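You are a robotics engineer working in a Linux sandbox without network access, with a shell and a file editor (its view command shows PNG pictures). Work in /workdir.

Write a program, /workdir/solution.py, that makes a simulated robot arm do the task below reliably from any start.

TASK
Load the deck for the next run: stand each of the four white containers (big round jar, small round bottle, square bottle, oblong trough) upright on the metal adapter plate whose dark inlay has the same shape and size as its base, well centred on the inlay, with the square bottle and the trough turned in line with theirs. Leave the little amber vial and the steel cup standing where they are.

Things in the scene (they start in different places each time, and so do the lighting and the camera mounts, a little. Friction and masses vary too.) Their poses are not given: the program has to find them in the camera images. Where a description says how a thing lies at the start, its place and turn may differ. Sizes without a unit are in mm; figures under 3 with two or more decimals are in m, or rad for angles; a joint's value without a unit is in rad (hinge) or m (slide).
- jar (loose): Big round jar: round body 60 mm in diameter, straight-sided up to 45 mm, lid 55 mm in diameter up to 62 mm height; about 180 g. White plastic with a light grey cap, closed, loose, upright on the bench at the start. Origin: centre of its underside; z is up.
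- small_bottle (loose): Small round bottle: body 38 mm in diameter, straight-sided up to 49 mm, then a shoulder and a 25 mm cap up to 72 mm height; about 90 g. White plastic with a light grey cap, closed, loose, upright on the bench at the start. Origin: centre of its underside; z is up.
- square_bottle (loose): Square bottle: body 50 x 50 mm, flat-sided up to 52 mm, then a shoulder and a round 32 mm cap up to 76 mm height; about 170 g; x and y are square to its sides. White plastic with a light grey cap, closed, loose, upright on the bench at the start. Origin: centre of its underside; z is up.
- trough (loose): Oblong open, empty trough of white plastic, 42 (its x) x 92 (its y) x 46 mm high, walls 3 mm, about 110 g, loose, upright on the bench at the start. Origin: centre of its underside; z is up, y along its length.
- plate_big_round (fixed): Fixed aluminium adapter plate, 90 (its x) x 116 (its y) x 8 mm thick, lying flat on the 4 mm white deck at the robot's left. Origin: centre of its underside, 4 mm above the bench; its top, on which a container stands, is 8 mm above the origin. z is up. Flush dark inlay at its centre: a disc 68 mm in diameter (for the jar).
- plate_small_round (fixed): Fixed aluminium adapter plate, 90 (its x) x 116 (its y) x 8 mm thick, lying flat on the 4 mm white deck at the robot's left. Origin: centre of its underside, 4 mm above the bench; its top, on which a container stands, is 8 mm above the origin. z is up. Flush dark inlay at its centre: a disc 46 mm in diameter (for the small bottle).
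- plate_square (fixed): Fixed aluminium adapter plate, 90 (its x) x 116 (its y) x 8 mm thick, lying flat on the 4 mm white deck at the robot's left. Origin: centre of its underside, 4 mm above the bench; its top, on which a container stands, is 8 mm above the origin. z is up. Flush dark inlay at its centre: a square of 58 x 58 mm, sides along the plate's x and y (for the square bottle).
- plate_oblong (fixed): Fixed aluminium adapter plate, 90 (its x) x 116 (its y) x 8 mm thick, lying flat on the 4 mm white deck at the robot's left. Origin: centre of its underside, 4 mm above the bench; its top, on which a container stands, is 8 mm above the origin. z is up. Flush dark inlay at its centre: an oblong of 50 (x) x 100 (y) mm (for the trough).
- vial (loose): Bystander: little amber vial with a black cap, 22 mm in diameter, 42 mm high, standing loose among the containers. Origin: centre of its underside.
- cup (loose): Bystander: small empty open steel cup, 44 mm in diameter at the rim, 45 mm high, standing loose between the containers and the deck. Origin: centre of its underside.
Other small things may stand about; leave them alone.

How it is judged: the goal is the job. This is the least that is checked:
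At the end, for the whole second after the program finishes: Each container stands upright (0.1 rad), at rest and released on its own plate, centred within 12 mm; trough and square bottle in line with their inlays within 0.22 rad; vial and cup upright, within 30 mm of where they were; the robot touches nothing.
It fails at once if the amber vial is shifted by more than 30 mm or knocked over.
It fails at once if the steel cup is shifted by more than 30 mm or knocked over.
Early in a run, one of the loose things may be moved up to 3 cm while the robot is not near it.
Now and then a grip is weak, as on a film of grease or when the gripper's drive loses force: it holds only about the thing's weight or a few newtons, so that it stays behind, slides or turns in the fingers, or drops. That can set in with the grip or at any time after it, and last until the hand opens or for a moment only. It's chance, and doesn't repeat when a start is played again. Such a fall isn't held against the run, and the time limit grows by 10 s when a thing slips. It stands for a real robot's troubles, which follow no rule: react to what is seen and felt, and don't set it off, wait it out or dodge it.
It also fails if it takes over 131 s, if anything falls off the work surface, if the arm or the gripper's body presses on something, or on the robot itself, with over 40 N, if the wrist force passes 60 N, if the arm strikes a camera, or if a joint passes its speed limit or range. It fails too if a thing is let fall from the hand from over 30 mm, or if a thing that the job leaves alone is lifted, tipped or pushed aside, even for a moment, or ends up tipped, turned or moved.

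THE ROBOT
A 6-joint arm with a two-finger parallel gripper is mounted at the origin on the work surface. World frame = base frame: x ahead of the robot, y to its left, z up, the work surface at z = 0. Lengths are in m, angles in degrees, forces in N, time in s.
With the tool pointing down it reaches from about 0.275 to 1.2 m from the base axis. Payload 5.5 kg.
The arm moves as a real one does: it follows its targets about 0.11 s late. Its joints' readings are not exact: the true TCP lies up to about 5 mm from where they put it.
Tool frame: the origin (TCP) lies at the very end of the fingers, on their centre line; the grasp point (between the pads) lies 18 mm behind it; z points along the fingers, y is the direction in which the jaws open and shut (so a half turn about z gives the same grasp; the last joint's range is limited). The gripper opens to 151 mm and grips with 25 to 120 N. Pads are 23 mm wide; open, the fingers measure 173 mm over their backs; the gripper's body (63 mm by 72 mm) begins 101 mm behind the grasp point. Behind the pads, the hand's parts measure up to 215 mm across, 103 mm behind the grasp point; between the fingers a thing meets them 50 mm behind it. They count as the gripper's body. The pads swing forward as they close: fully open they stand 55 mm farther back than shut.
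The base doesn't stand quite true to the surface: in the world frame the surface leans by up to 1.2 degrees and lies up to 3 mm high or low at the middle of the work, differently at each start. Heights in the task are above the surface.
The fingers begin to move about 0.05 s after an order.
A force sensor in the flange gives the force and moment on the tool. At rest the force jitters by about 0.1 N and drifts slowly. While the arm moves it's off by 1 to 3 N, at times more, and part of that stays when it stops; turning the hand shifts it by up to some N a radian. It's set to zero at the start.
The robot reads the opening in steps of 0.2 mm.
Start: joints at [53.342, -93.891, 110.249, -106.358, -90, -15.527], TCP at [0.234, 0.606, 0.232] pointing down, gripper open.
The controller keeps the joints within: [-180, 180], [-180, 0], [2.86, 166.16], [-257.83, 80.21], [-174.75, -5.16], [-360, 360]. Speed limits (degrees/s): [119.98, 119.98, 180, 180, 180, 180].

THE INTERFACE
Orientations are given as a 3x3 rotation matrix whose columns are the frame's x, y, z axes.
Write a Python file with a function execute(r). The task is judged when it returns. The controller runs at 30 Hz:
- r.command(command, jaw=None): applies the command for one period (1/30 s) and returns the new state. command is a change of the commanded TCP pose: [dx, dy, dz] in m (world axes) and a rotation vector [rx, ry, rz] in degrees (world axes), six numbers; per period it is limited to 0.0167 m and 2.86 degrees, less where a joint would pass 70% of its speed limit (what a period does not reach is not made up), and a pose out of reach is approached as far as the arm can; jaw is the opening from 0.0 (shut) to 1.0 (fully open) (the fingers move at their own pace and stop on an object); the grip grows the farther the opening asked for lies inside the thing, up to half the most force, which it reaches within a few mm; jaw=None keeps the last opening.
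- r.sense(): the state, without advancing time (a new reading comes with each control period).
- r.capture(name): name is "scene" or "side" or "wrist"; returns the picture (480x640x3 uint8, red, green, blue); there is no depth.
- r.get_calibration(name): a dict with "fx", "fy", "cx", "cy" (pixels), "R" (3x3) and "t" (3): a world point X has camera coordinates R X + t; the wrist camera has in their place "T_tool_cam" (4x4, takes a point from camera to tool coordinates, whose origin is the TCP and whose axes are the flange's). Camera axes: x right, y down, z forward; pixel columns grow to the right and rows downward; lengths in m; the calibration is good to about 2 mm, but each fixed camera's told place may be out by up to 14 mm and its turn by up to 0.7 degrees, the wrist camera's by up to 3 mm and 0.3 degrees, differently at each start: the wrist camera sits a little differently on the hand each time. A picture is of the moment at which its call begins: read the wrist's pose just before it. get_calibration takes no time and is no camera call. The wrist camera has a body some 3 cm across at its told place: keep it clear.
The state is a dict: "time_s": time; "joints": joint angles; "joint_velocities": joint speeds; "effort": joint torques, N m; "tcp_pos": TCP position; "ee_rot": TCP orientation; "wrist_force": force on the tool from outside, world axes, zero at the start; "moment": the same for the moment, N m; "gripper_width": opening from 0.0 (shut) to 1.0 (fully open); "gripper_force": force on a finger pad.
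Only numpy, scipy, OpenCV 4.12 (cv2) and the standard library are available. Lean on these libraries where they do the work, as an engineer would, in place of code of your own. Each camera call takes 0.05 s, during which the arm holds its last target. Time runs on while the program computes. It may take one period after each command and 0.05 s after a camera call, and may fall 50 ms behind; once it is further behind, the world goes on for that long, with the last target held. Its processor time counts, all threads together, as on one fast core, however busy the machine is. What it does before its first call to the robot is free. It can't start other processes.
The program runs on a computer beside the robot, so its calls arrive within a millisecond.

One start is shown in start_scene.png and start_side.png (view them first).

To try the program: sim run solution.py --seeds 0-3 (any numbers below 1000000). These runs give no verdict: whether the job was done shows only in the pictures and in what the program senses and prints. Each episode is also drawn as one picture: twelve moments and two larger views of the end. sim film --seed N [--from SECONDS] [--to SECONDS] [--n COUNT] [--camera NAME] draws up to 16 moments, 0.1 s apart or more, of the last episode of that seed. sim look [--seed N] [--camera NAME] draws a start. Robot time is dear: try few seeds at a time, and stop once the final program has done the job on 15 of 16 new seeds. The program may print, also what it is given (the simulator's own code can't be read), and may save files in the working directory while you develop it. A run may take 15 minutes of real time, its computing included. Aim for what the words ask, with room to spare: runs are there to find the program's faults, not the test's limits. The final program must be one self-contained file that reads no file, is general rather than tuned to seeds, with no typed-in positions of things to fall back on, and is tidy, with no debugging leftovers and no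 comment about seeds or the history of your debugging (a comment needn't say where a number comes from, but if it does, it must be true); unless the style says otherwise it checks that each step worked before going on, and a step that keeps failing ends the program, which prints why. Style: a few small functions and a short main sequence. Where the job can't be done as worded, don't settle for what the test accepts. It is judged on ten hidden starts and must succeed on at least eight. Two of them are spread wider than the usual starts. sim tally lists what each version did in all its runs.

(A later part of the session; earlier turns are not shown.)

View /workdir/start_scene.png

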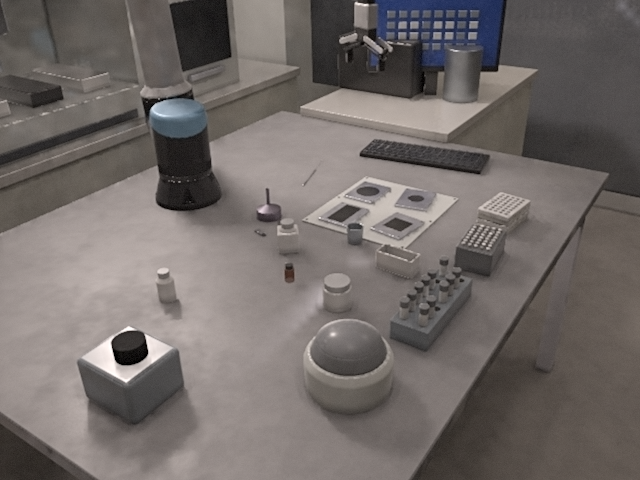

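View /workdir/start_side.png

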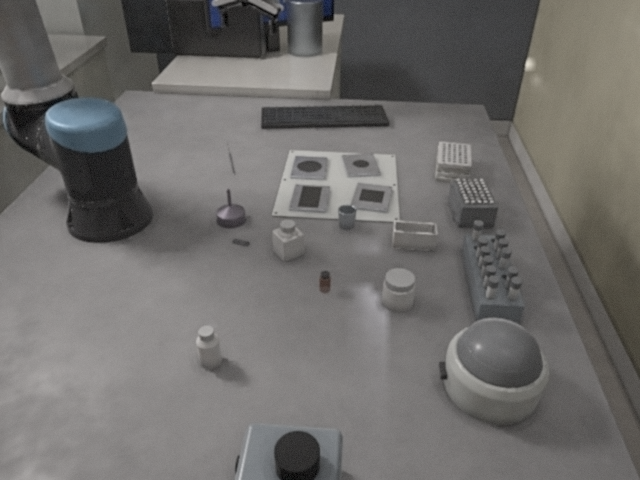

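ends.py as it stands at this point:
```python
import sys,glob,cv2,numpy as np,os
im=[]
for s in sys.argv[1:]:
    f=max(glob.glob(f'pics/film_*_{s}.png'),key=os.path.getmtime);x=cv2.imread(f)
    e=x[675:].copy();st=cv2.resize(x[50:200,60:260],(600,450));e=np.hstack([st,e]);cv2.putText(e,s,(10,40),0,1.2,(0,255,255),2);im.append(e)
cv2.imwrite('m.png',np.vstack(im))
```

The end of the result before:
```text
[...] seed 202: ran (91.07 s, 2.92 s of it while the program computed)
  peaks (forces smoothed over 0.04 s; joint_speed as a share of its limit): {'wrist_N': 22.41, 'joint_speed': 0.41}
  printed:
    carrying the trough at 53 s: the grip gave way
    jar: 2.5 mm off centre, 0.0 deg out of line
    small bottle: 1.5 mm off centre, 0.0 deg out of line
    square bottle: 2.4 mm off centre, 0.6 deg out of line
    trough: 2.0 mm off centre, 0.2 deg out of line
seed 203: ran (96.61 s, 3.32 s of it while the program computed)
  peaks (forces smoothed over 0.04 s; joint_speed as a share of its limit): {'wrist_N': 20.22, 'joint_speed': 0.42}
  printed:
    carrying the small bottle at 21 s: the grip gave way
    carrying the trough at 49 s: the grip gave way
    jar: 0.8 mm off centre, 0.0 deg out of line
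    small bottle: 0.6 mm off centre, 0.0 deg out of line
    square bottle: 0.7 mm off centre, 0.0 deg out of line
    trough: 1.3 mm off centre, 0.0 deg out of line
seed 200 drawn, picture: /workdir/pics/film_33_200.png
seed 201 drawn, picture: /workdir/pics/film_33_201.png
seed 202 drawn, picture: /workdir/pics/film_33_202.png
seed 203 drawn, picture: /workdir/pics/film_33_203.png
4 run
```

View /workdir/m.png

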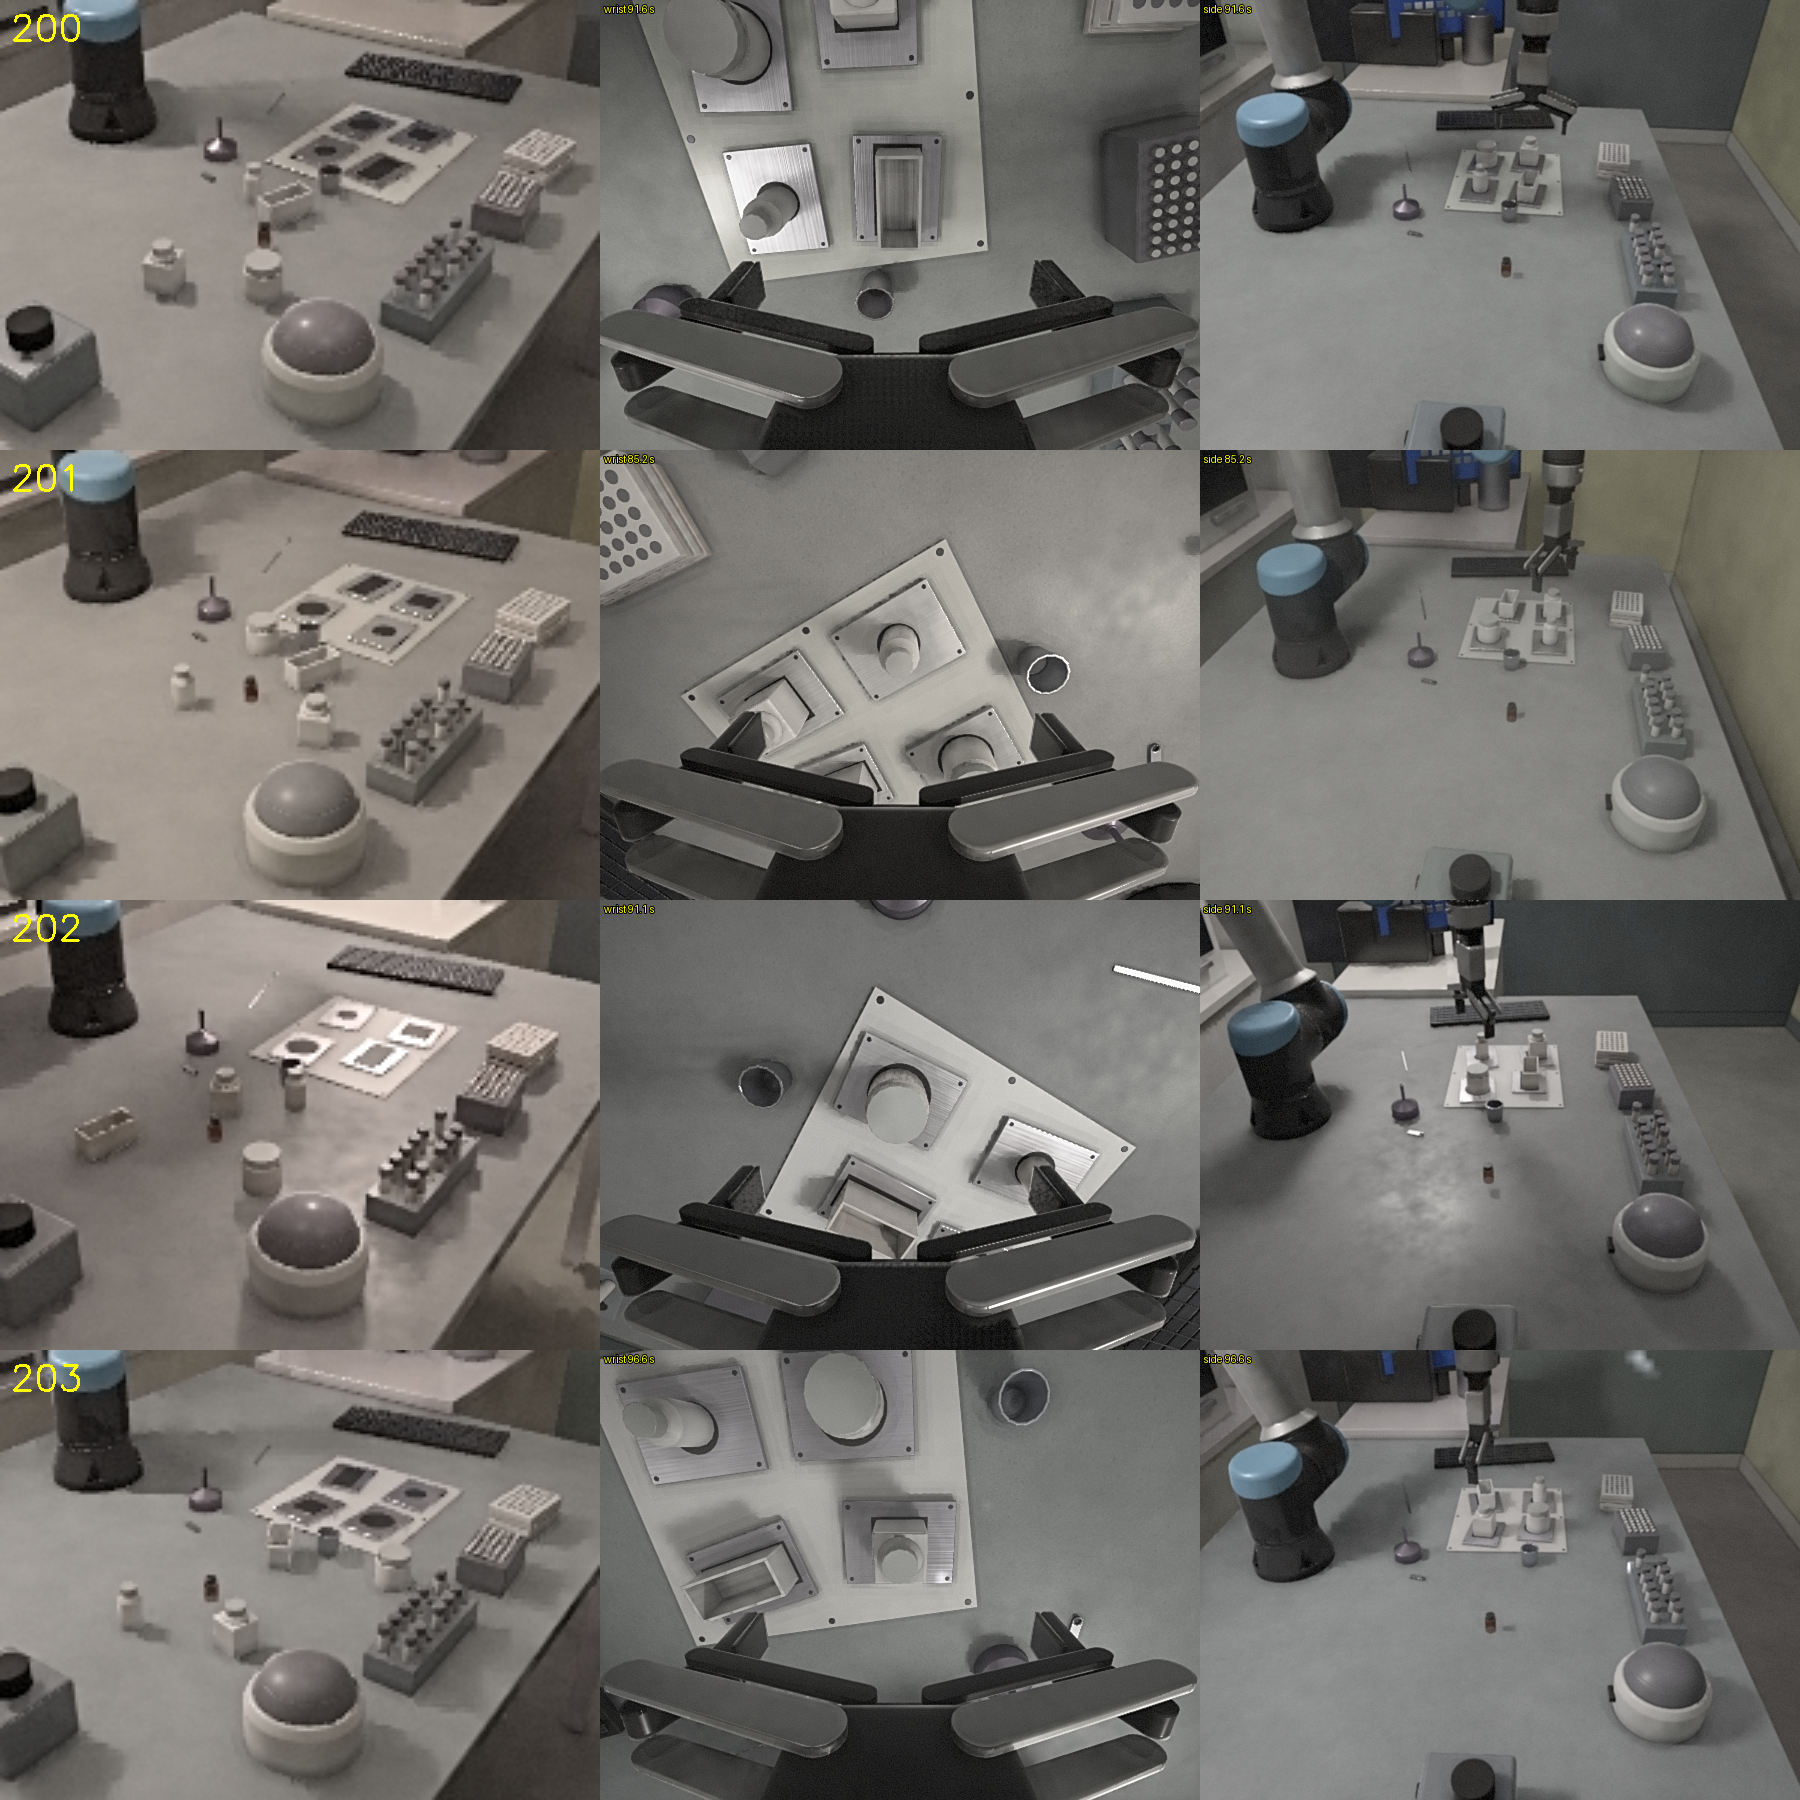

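```bash
cd /workdir; cat > t11.py <<'E'
import pickle,numpy as np
np.set_printoptions(precision=1,suppress=True,linewidth=220)
for f in range(10):
    L=pickle.load(open(f'runs/{f}.pkl','rb'));S=L['states'];T=np.array([s['time_s'] for s in S]);G=np.array([s['gripper_force'] for s in S]);W=np.array([s['gripper_width']*151 for s in S])
    ev=[e.split() for e in L['ev'] if e.split()[1] in('grasp','carry')]
    for g,c in zip(ev[::2],ev[1::2]):
        k=np.flatnonzero((T>float(g[0]))&(T<float(c[0])+.1)&(G<55))
        if len(k): i=k[0];print(f,g[0],c,'t',T[i].round(2),'\n',G[i-3:i+22],'\n',W[i-3:i+22])
E
python3 t11.py; sim film --seed 201 --from 19 --to 23 --n 12 --camera wrist
```

```text
0 49.4 ['53.3', 'carry', 'True'] t 49.55 
 [63.6 63.5 63.3 46.7 39.4 36.9 36.4 36.1 36.1 36.1 36.1 36.1 36.1 36.1 36.1 36.1 36.1 36.1 36.1 36.1 36.1 36.1 36.1 36.1 36.1] 
 [48.5 48.5 48.5 48.9 49.1 49.1 49.1 49.1 49.1 49.1 49.1 49.1 49.1 49.1 49.1 49.1 49.1 49.1 49.1 49.1 49.1 49.1 49.1 49.1 49.1]
3 32.1 ['32.3', 'carry', 'False'] t 32.21 
 [61.2 61.2 61.1 31.9 10.5  3.7  2.1  0.4  1.1  1.2  1.7  2.1  2.3  2.3  2.4  2.4  2.4  2.4  2.4  2.4  2.4  2.4  2.4  2.4  2.4] 
 [35.6 35.6 35.6 36.7 37.6 38.1 38.1 37.8 37.6 37.6 37.6 37.6 37.6 37.6 37.6 37.6 37.6 37.6 37.6 37.6 37.6 37.6 37.6 37.6 37.6]
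3 59.7 ['62.8', 'carry', 'True'] t 61.05 
 [61.3 61.2 61.2  8.4  5.9 66.7 66.7 66.7 66.7 66.7 66.7 66.7 66.7 66.7 66.7 66.7 66.7 66.7 66.7 66.7 66.7 66.7 66.7 66.7 66.7] 
 [40.3 40.3 40.3 41.8 41.8 39.8 39.8 39.8 39.8 39.8 39.8 39.8 39.8 39.8 39.8 39.8 39.8 39.8 39.8 39.8 39.8 39.8 39.8 39.8 39.8]
9 20.1 ['22.7', 'carry', 'False'] t 22.19 
 [60.7 60.7 60.7 15.6  0.   0.   0.   0.   0.   0.   0.   0.   0.1  0.1  0.1  0.1  0.1  0.1  0.1  0.1 28.6 61.4 61.9 34.6  0. ] 
 [35.6 35.6 35.6 37.2 41.2 41.8 42.  42.  42.  42.  42.  42.  42.  42.  42.  42.  42.  42.  42.  40.5 36.1 34.1 34.1 35.6 40.5]
9 74.4 ['80.3', 'carry', 'True'] t 74.62 
 [63.3 62.8 62.5 42.8 32.9 32.6 32.6 32.5 32.5 32.5 32.5 32.5 32.5 32.5 32.5 32.5 32.5 32.5 32.5 32.5 32.5 32.5 32.5 32.5 32.5] 
 [48.7 48.7 48.7 49.1 49.3 49.3 49.3 49.3 49.3 49.3 49.3 49.3 49.3 49.3 49.3 49.3 49.3 49.3 49.3 49.3 49.3 49.3 49.3 49.3 49.3]
picture: /workdir/pics/part_5_201.png
```

View /workdir/pics/part_5_201.png

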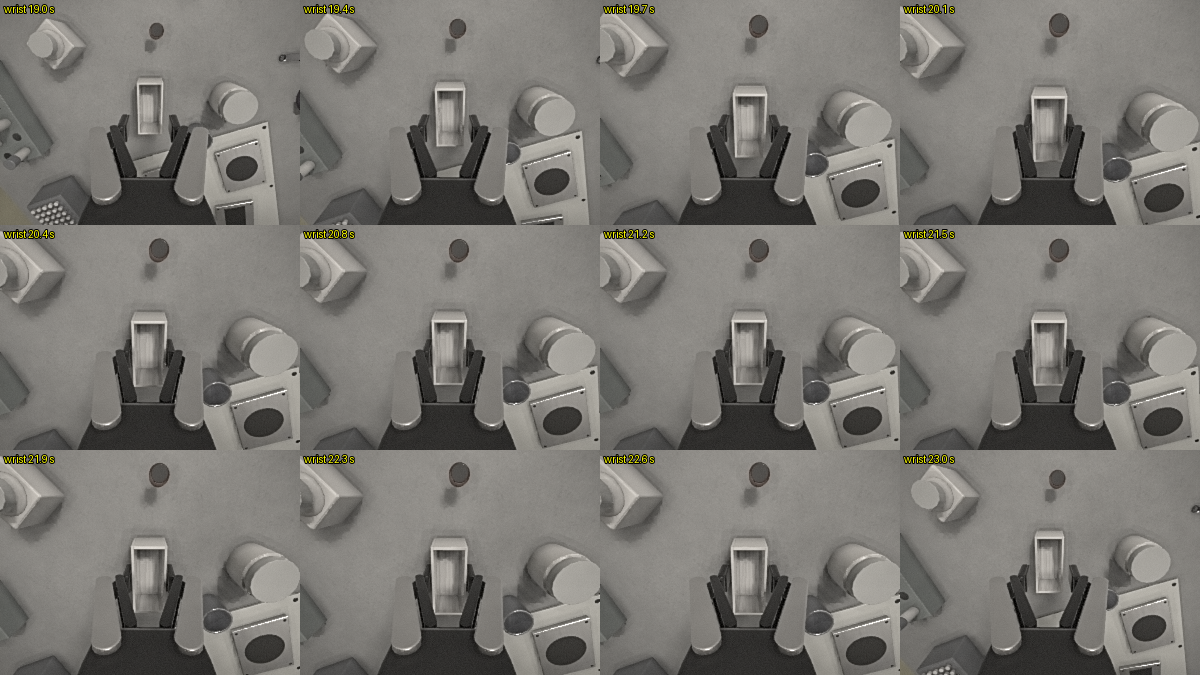

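```bash
cd /workdir; sim run solution.py --seeds 204-207 | grep -v drawn;  python3 ends.py 204 205 206 207; cp m.png m0.png; sim run solution.py --seeds 208-211 | grep -v drawn;  python3 ends.py 208 209 210 211
```

View /workdir/m0.png

View /workdir/m.png

```text
seed 204: ran (102.91 s, 3.02 s of it while the program computed)
  peaks (forces smoothed over 0.04 s; joint_speed as a share of its limit): {'wrist_N': 23.73, 'joint_speed': 0.45}
  printed:
    carrying the small bottle at 21 s: the grip gave way
    jar: 0.9 mm off centre, 0.0 deg out of line
    small bottle: 1.0 mm off centre, 0.0 deg out of line
    square bottle: 0.9 mm off centre, 0.0 deg out of line
    trough: 1.7 mm off centre, 0.1 deg out of line
seed 205: ran (83.09 s, 2.64 s of it while the program computed)
  peaks (forces smoothed over 0.04 s; joint_speed as a share of its limit): {'wrist_N': 19.74, 'joint_speed': 0.58}
  printed:
    jar: 1.1 mm off centre, 0.0 deg out of line
    small bottle: 0.4 mm off centre, 0.0 deg out of line
    square bottle: 1.0 mm off centre, 0.3 deg out of line
    trough: 0.8 mm off centre, 0.0 deg out of line
seed 206: ran (81.13 s, 2.66 s of it while the program computed)
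  peaks (forces smoothed over 0.04 s; joint_speed as a share of its limit): {'wrist_N': 23.15, 'joint_speed': 0.45}
  printed:
    jar: 2.0 mm off centre, 0.0 deg out of line
    small bottle: 2.0 mm off centre, 0.0 deg out of line
    square bottle: 1.8 mm off centre, 0.1 deg out of line
    trough: 1.6 mm off centre, 0.3 deg out of line
seed 207: ran (79.98 s, 2.08 s of it while the program computed)
  peaks (forces smoothed over 0.04 s; joint_speed as a share of its limit): {'wrist_N': 19.52, 'joint_speed': 0.45}
  printed:
    jar: 1.1 mm off centre, 0.0 deg out of line
    small bottle: 0.7 mm off centre, 0.0 deg out of line
    square bottle: 0.8 mm off centre, 0.0 deg out of line
    trough: 1.5 mm off centre, 0.0 deg out of line
4 run
seed 208: ran (78.8 s, 3.72 s of it while the program computed)
  peaks (forces smoothed over 0.04 s; joint_speed as a share of its limit): {'wrist_N': 19.16, 'joint_speed': 0.47}
  printed:
    jar: 1.1 mm off centre, 0.0 deg out of line
    small bottle: 2.0 mm off centre, 0.0 deg out of line
    square bottle: 1.3 mm off centre, 0.2 deg out of line
    trough: 0.7 mm off centre, 0.1 deg out of line
seed 209: ran (78.62 s, 3.75 s of it while the program computed)
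  peaks (forces smoothed over 0.04 s; joint_speed as a share of its limit): {'wrist_N': 22.92, 'joint_speed': 0.48}
  printed:
    jar: 1.1 mm off centre, 0.0 deg out of line
    small bottle: 1.0 mm off centre, 0.0 deg out of line
    square bottle: 1.2 mm off centre, 0.4 deg out of line
    trough: 1.0 mm off centre, 0.2 deg out of line
seed 210: ran (91.33 s, 3.75 s of it while the program computed)
  peaks (forces smoothed over 0.04 s; joint_speed as a share of its limit): {'wrist_N': 23.75, 'joint_speed': 0.5}
  printed:
    carrying the trough at 72 s: the grip gave way
    jar: 0.6 mm off centre, 0.0 deg out of line
    small bottle: 0.4 mm off centre, 0.0 deg out of line
    square bottle: 2.2 mm off centre, 0.8 deg out of line
    trough: 1.8 mm off centre, 0.0 deg out of line
seed 211: ran (79.25 s, 3.43 s of it while the program computed)
  peaks (forces smoothed over 0.04 s; joint_speed as a share of its limit): {'wrist_N': 19.57, 'joint_speed': 0.48}
  printed:
    jar: 1.0 mm off centre, 0.0 deg out of line
    small bottle: 1.0 mm off centre, 0.0 deg out of line
    square bottle: 0.7 mm off centre, 0.2 deg out of line
    trough: 1.8 mm off centre, 0.0 deg out of line
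4 run
```

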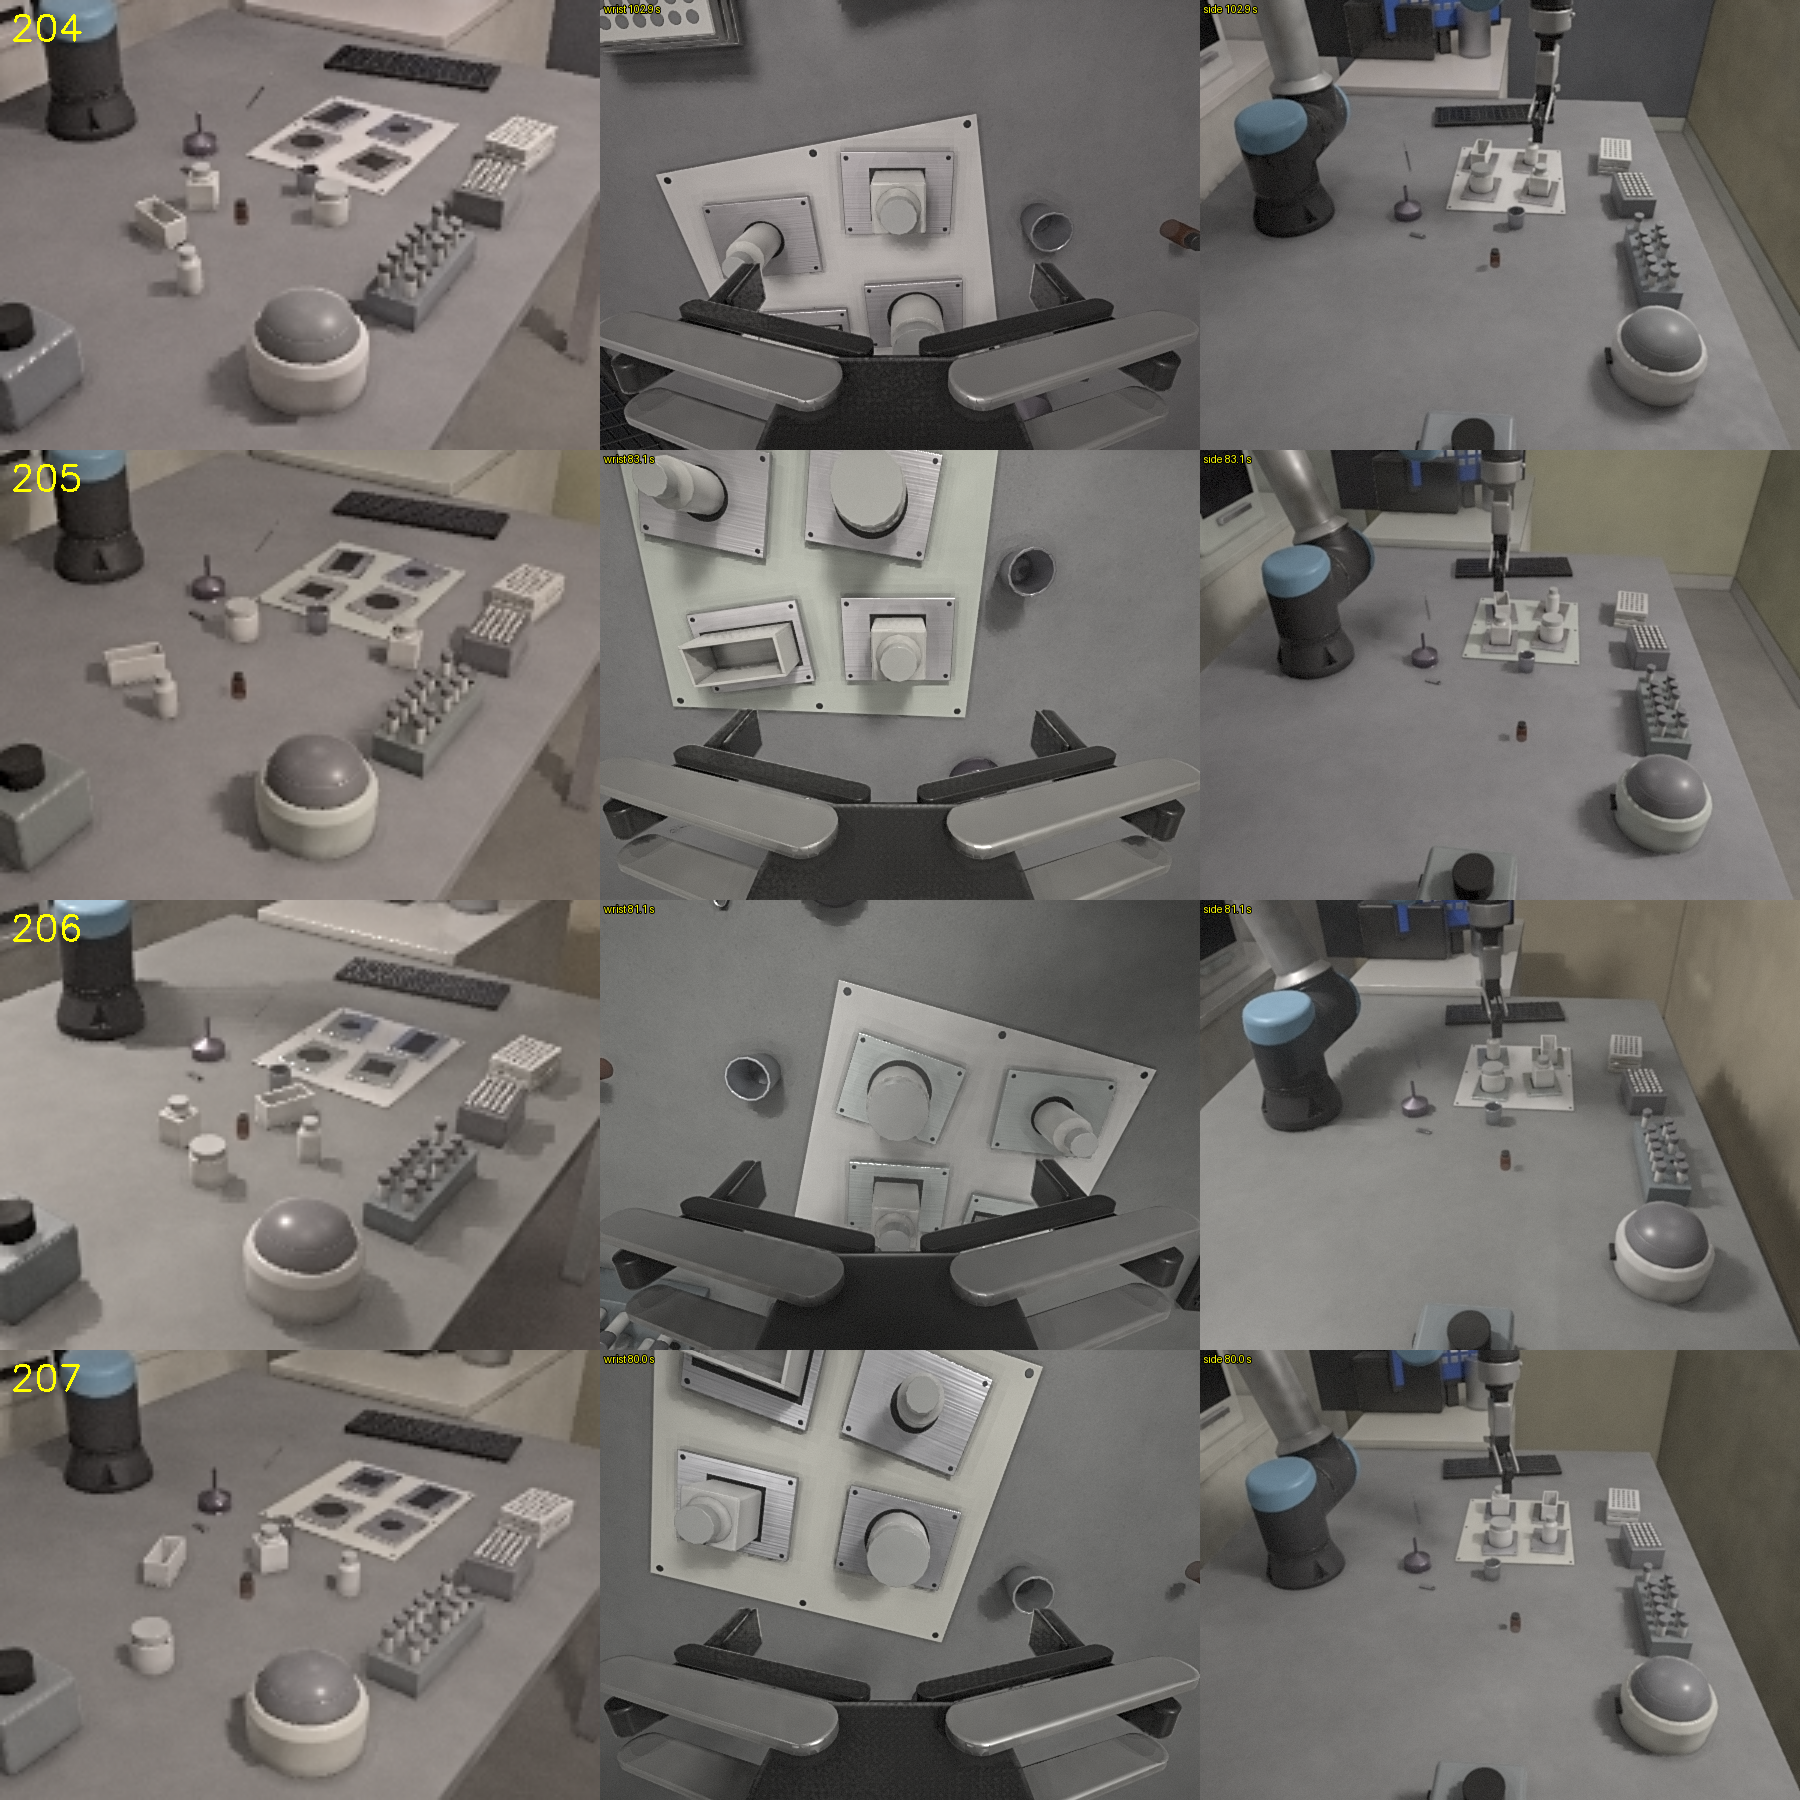

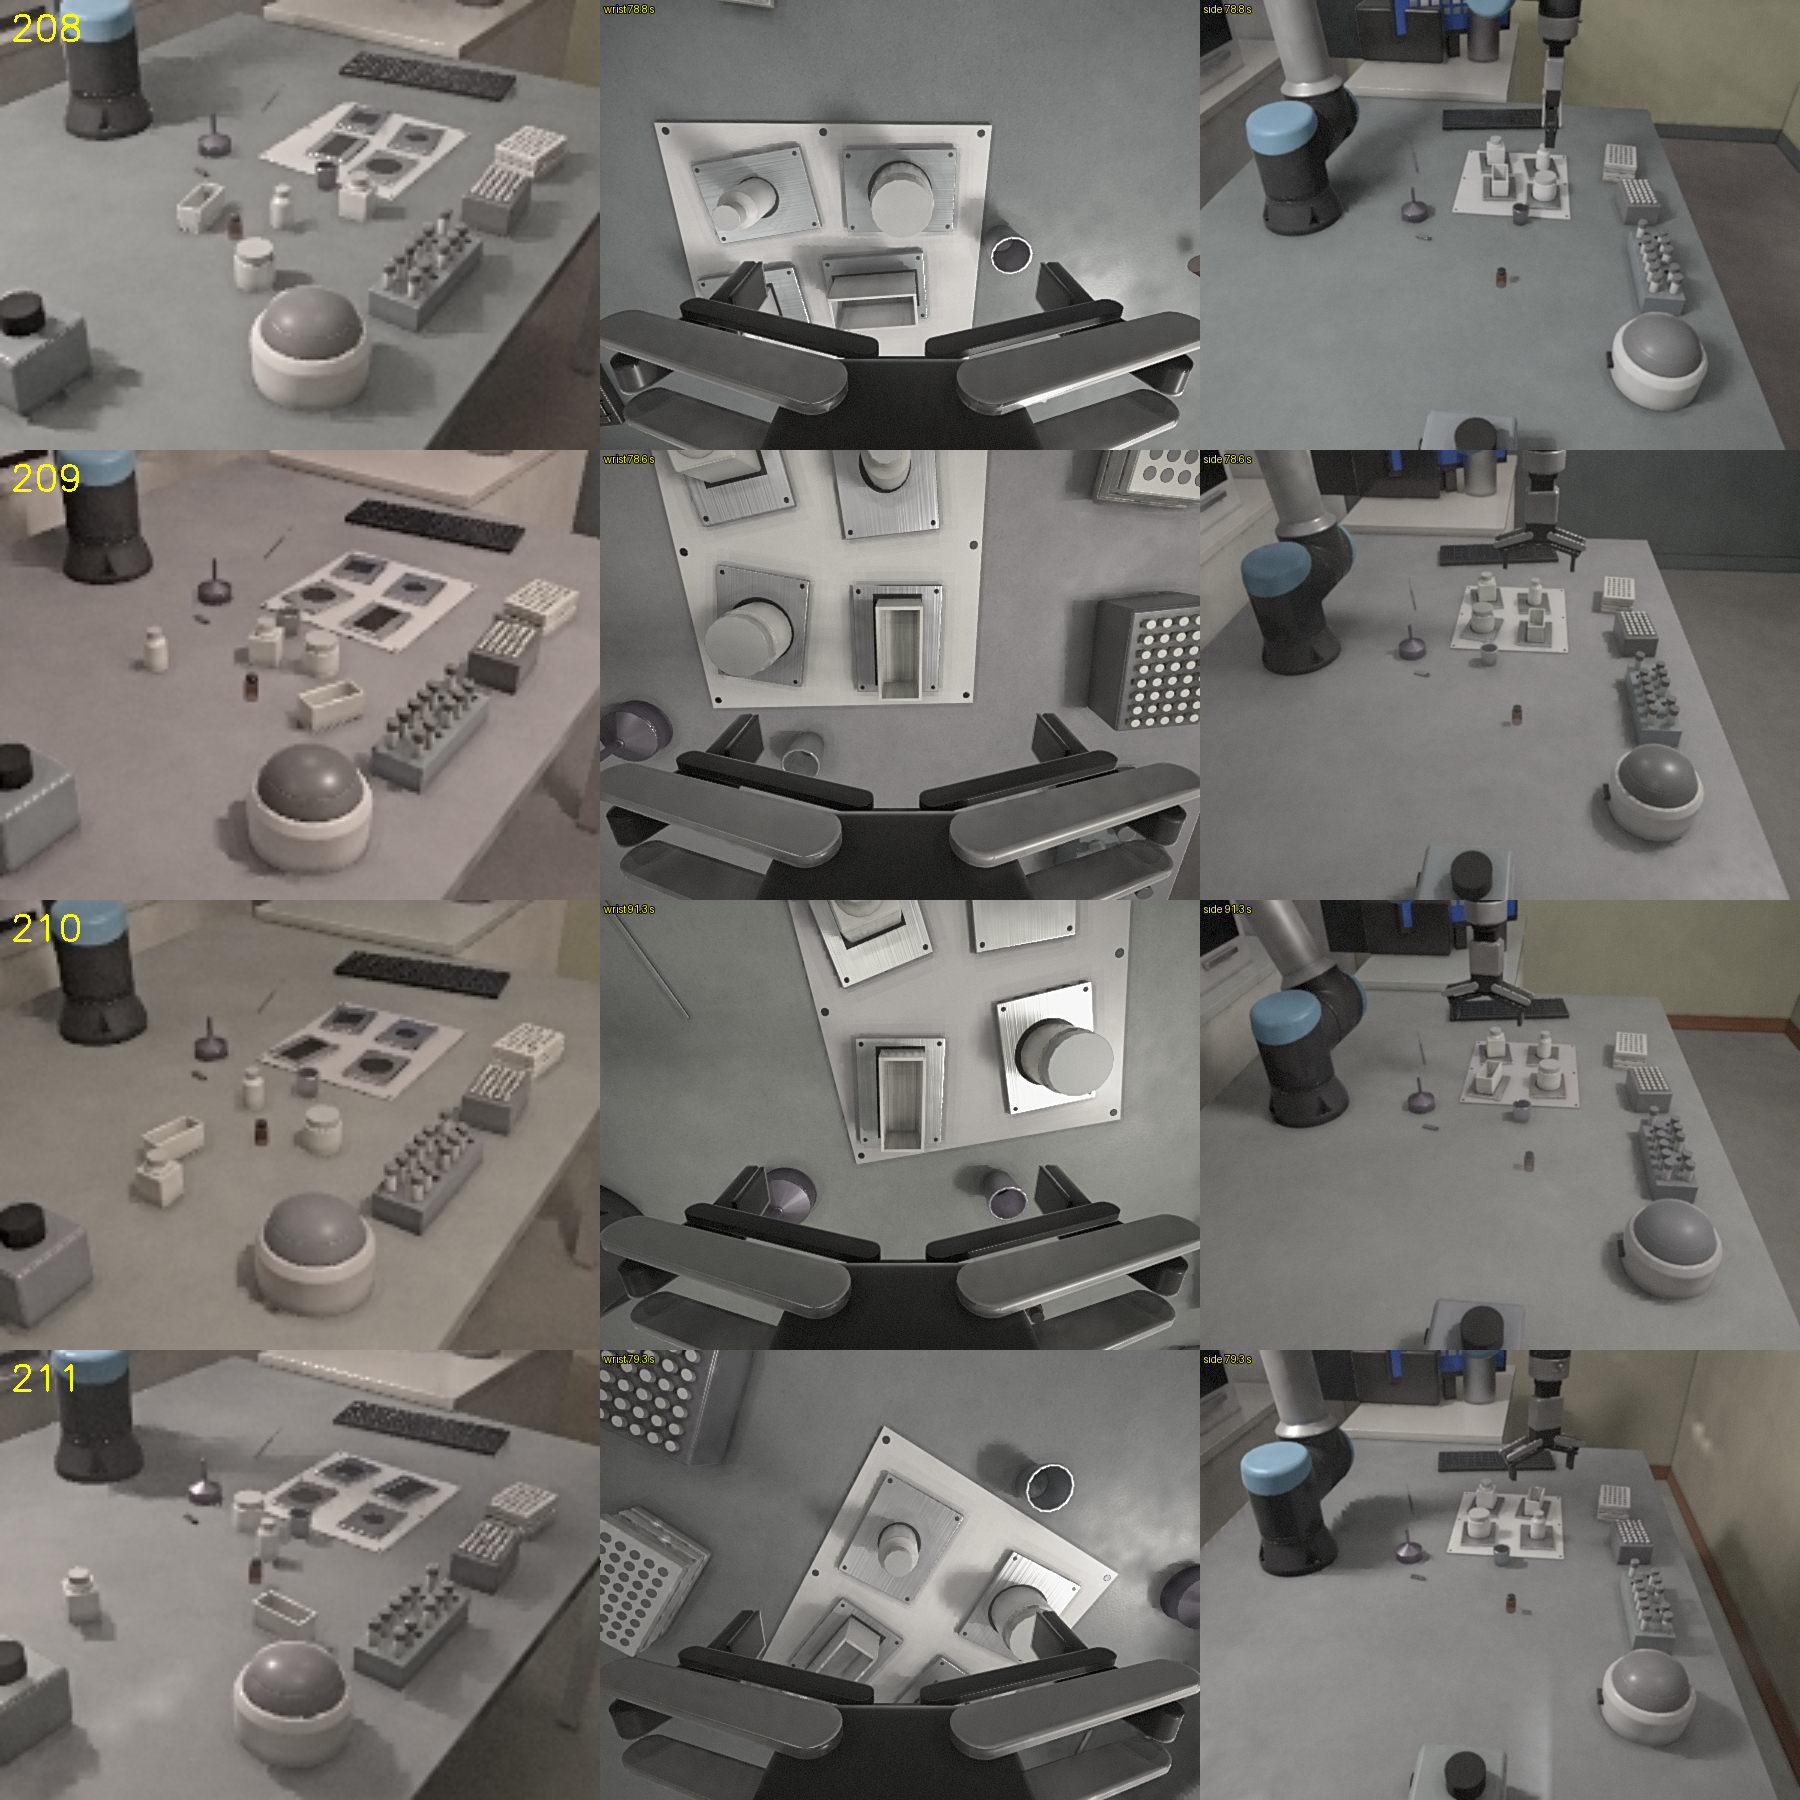

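```bash
cd /workdir; sim run solution.py --seeds 212-215 | grep -v drawn;  python3 ends.py 212 213 214 215; sim tally | tail -2; grep -nE 'open\(|pickle|seed|debug' solution.py; wc -l solution.py
```

View /workdir/m.png

```text
seed 212: ran (90.82 s, 3.41 s of it while the program computed)
  peaks (forces smoothed over 0.04 s; joint_speed as a share of its limit): {'wrist_N': 20.07, 'joint_speed': 0.46}
  printed:
    carrying the trough at 55 s: the grip gave way
    jar: 0.2 mm off centre, 0.0 deg out of line
    small bottle: 0.6 mm off centre, 0.0 deg out of line
    square bottle: 0.7 mm off centre, 0.5 deg out of line
    trough: 1.8 mm off centre, 0.3 deg out of line
seed 213: ran (77.98 s, 2.95 s of it while the program computed)
  peaks (forces smoothed over 0.04 s; joint_speed as a share of its limit): {'wrist_N': 21.14, 'joint_speed': 0.45}
  printed:
    jar: 2.1 mm off centre, 0.0 deg out of line
    small bottle: 1.1 mm off centre, 0.0 deg out of line
    square bottle: 1.3 mm off centre, 1.1 deg out of line
    trough: 3.2 mm off centre, 0.0 deg out of line
seed 214: ran (78.56 s, 2.84 s of it while the program computed)
  peaks (forces smoothed over 0.04 s; joint_speed as a share of its limit): {'wrist_N': 19.69, 'joint_speed': 0.41}
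  printed:
    jar: 2.0 mm off centre, 0.0 deg out of line
    small bottle: 2.3 mm off centre, 0.0 deg out of line
    square bottle: 2.3 mm off centre, 0.1 deg out of line
    trough: 1.9 mm off centre, 0.0 deg out of line
seed 215: ran (91.29 s, 3.39 s of it while the program computed)
  peaks (forces smoothed over 0.04 s; joint_speed as a share of its limit): {'wrist_N': 22.19, 'joint_speed': 0.43}
  printed:
    carrying the trough at 70 s: the grip gave way
    jar: 0.9 mm off centre, 0.0 deg out of line
    small bottle: 0.8 mm off centre, 0.0 deg out of line
    square bottle: 0.5 mm off centre, 0.0 deg out of line
    trough: 1.6 mm off centre, 0.2 deg out of line
4 run
version 9, solution.py: 12 runs, on seeds 100-111; peak wrist force 25 N, highest fall 0 mm, largest shift of a thing to be left alone 0 mm
version 10, solution.py as it stands: 16 runs, on seeds 200-215; peak wrist force 25 N, highest fall 0 mm, largest shift of a thing to be left alone 0 mm
794 solution.py
```

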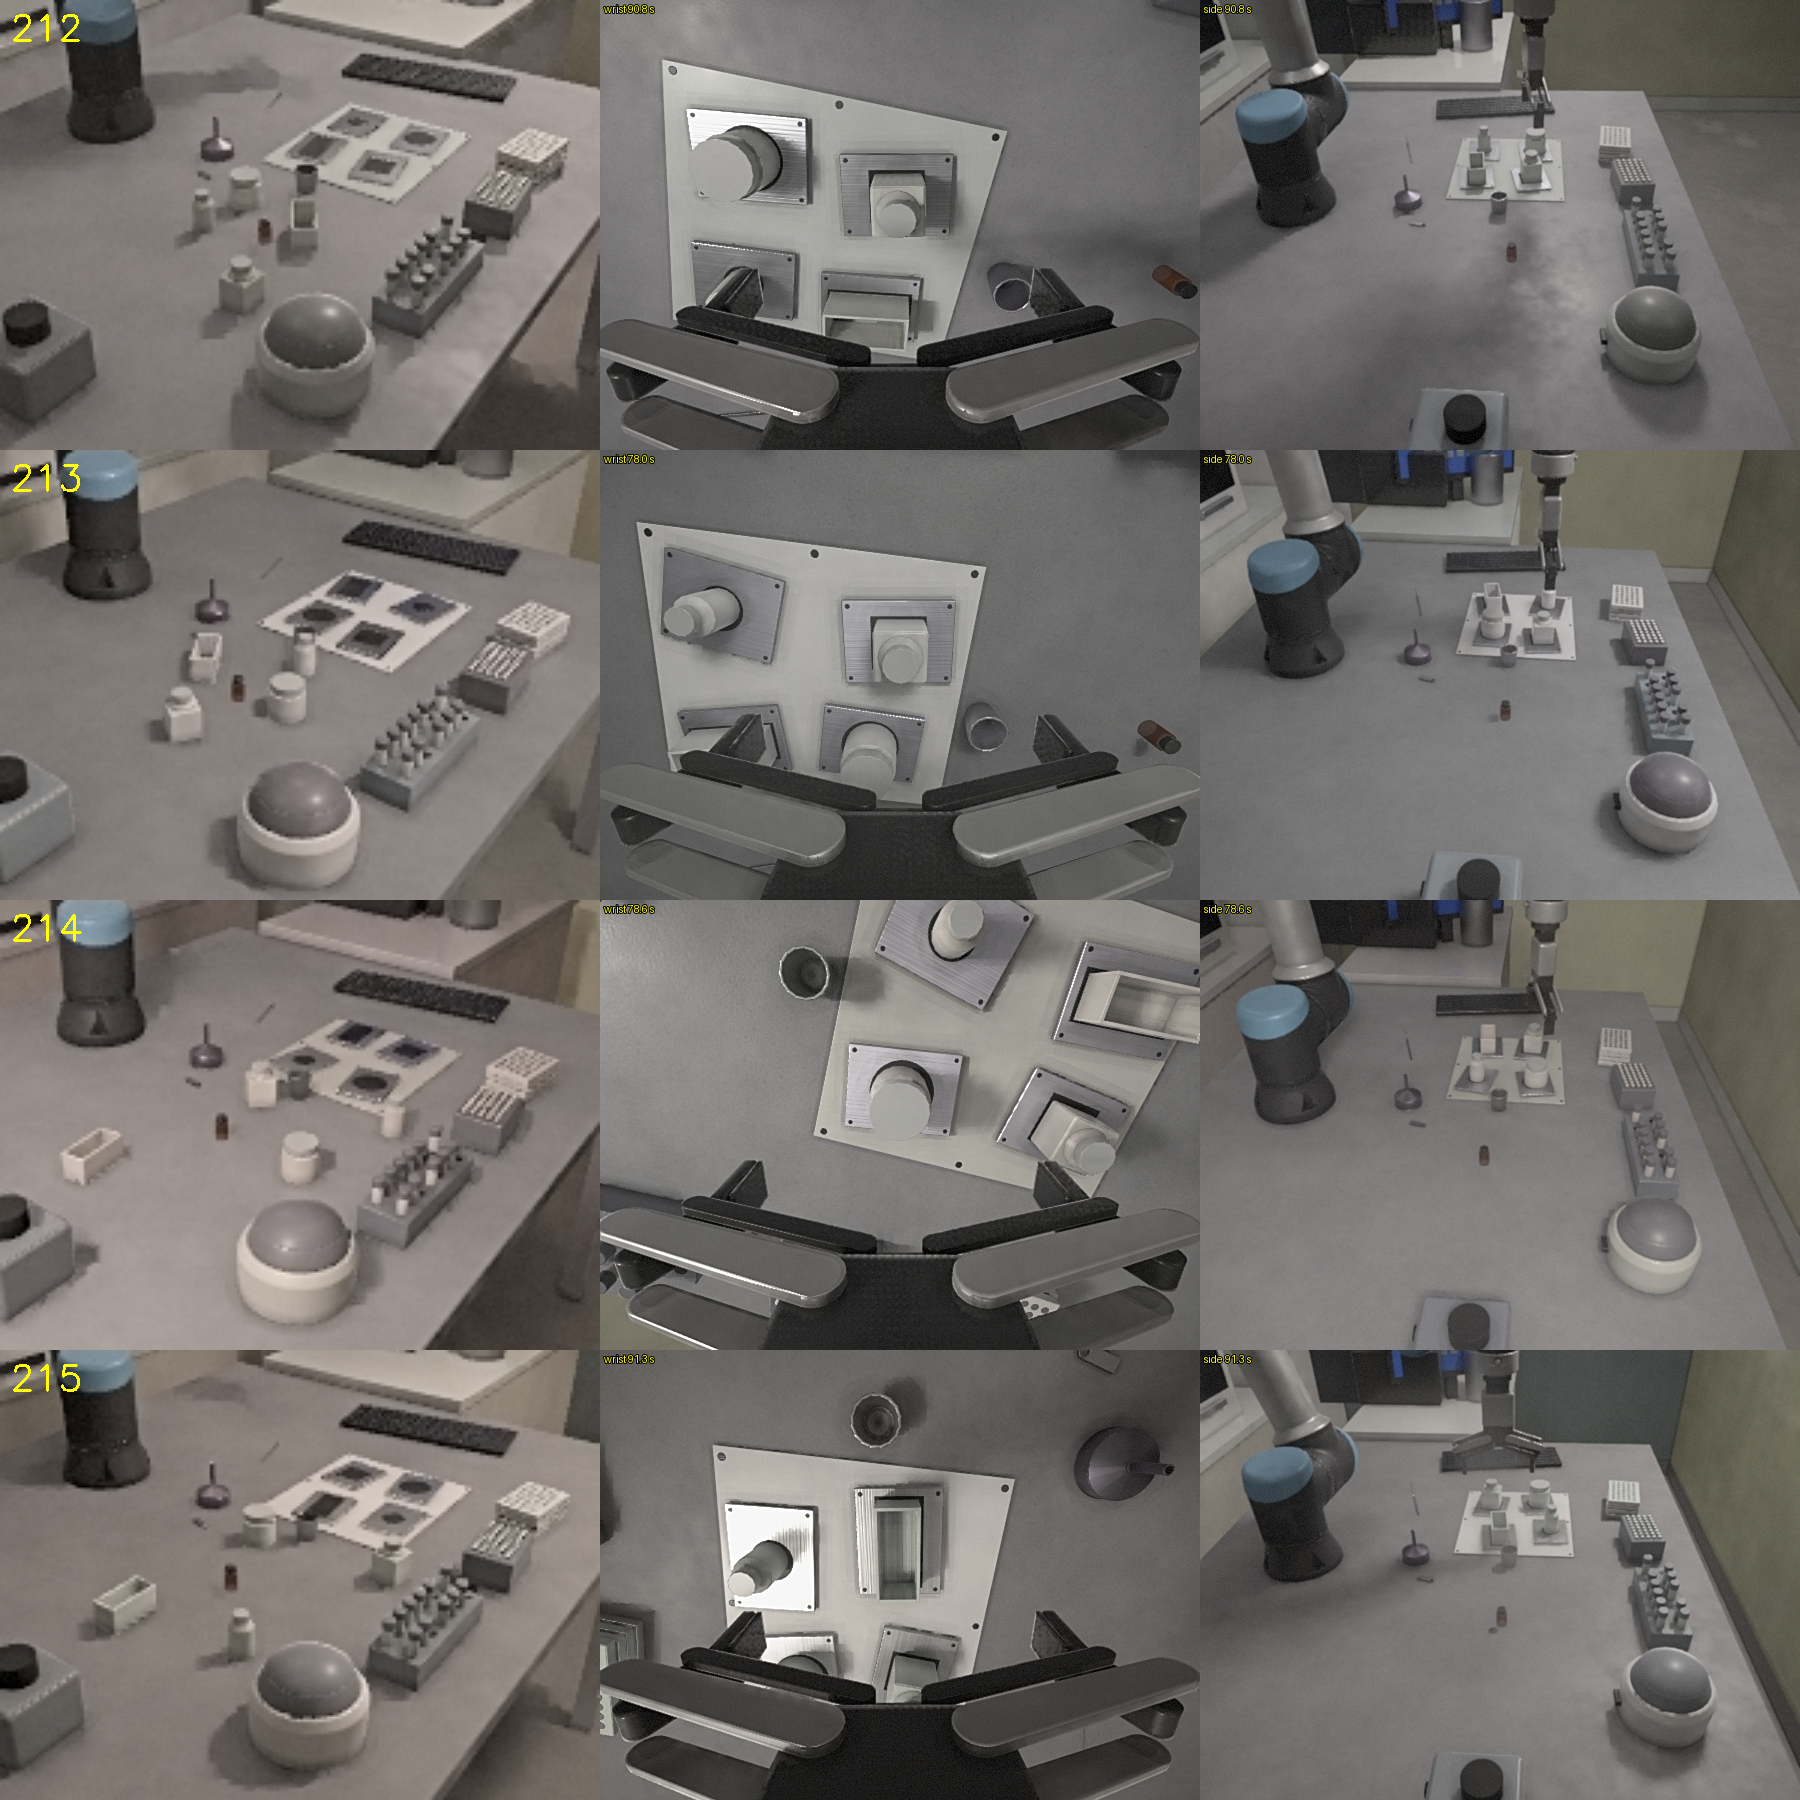

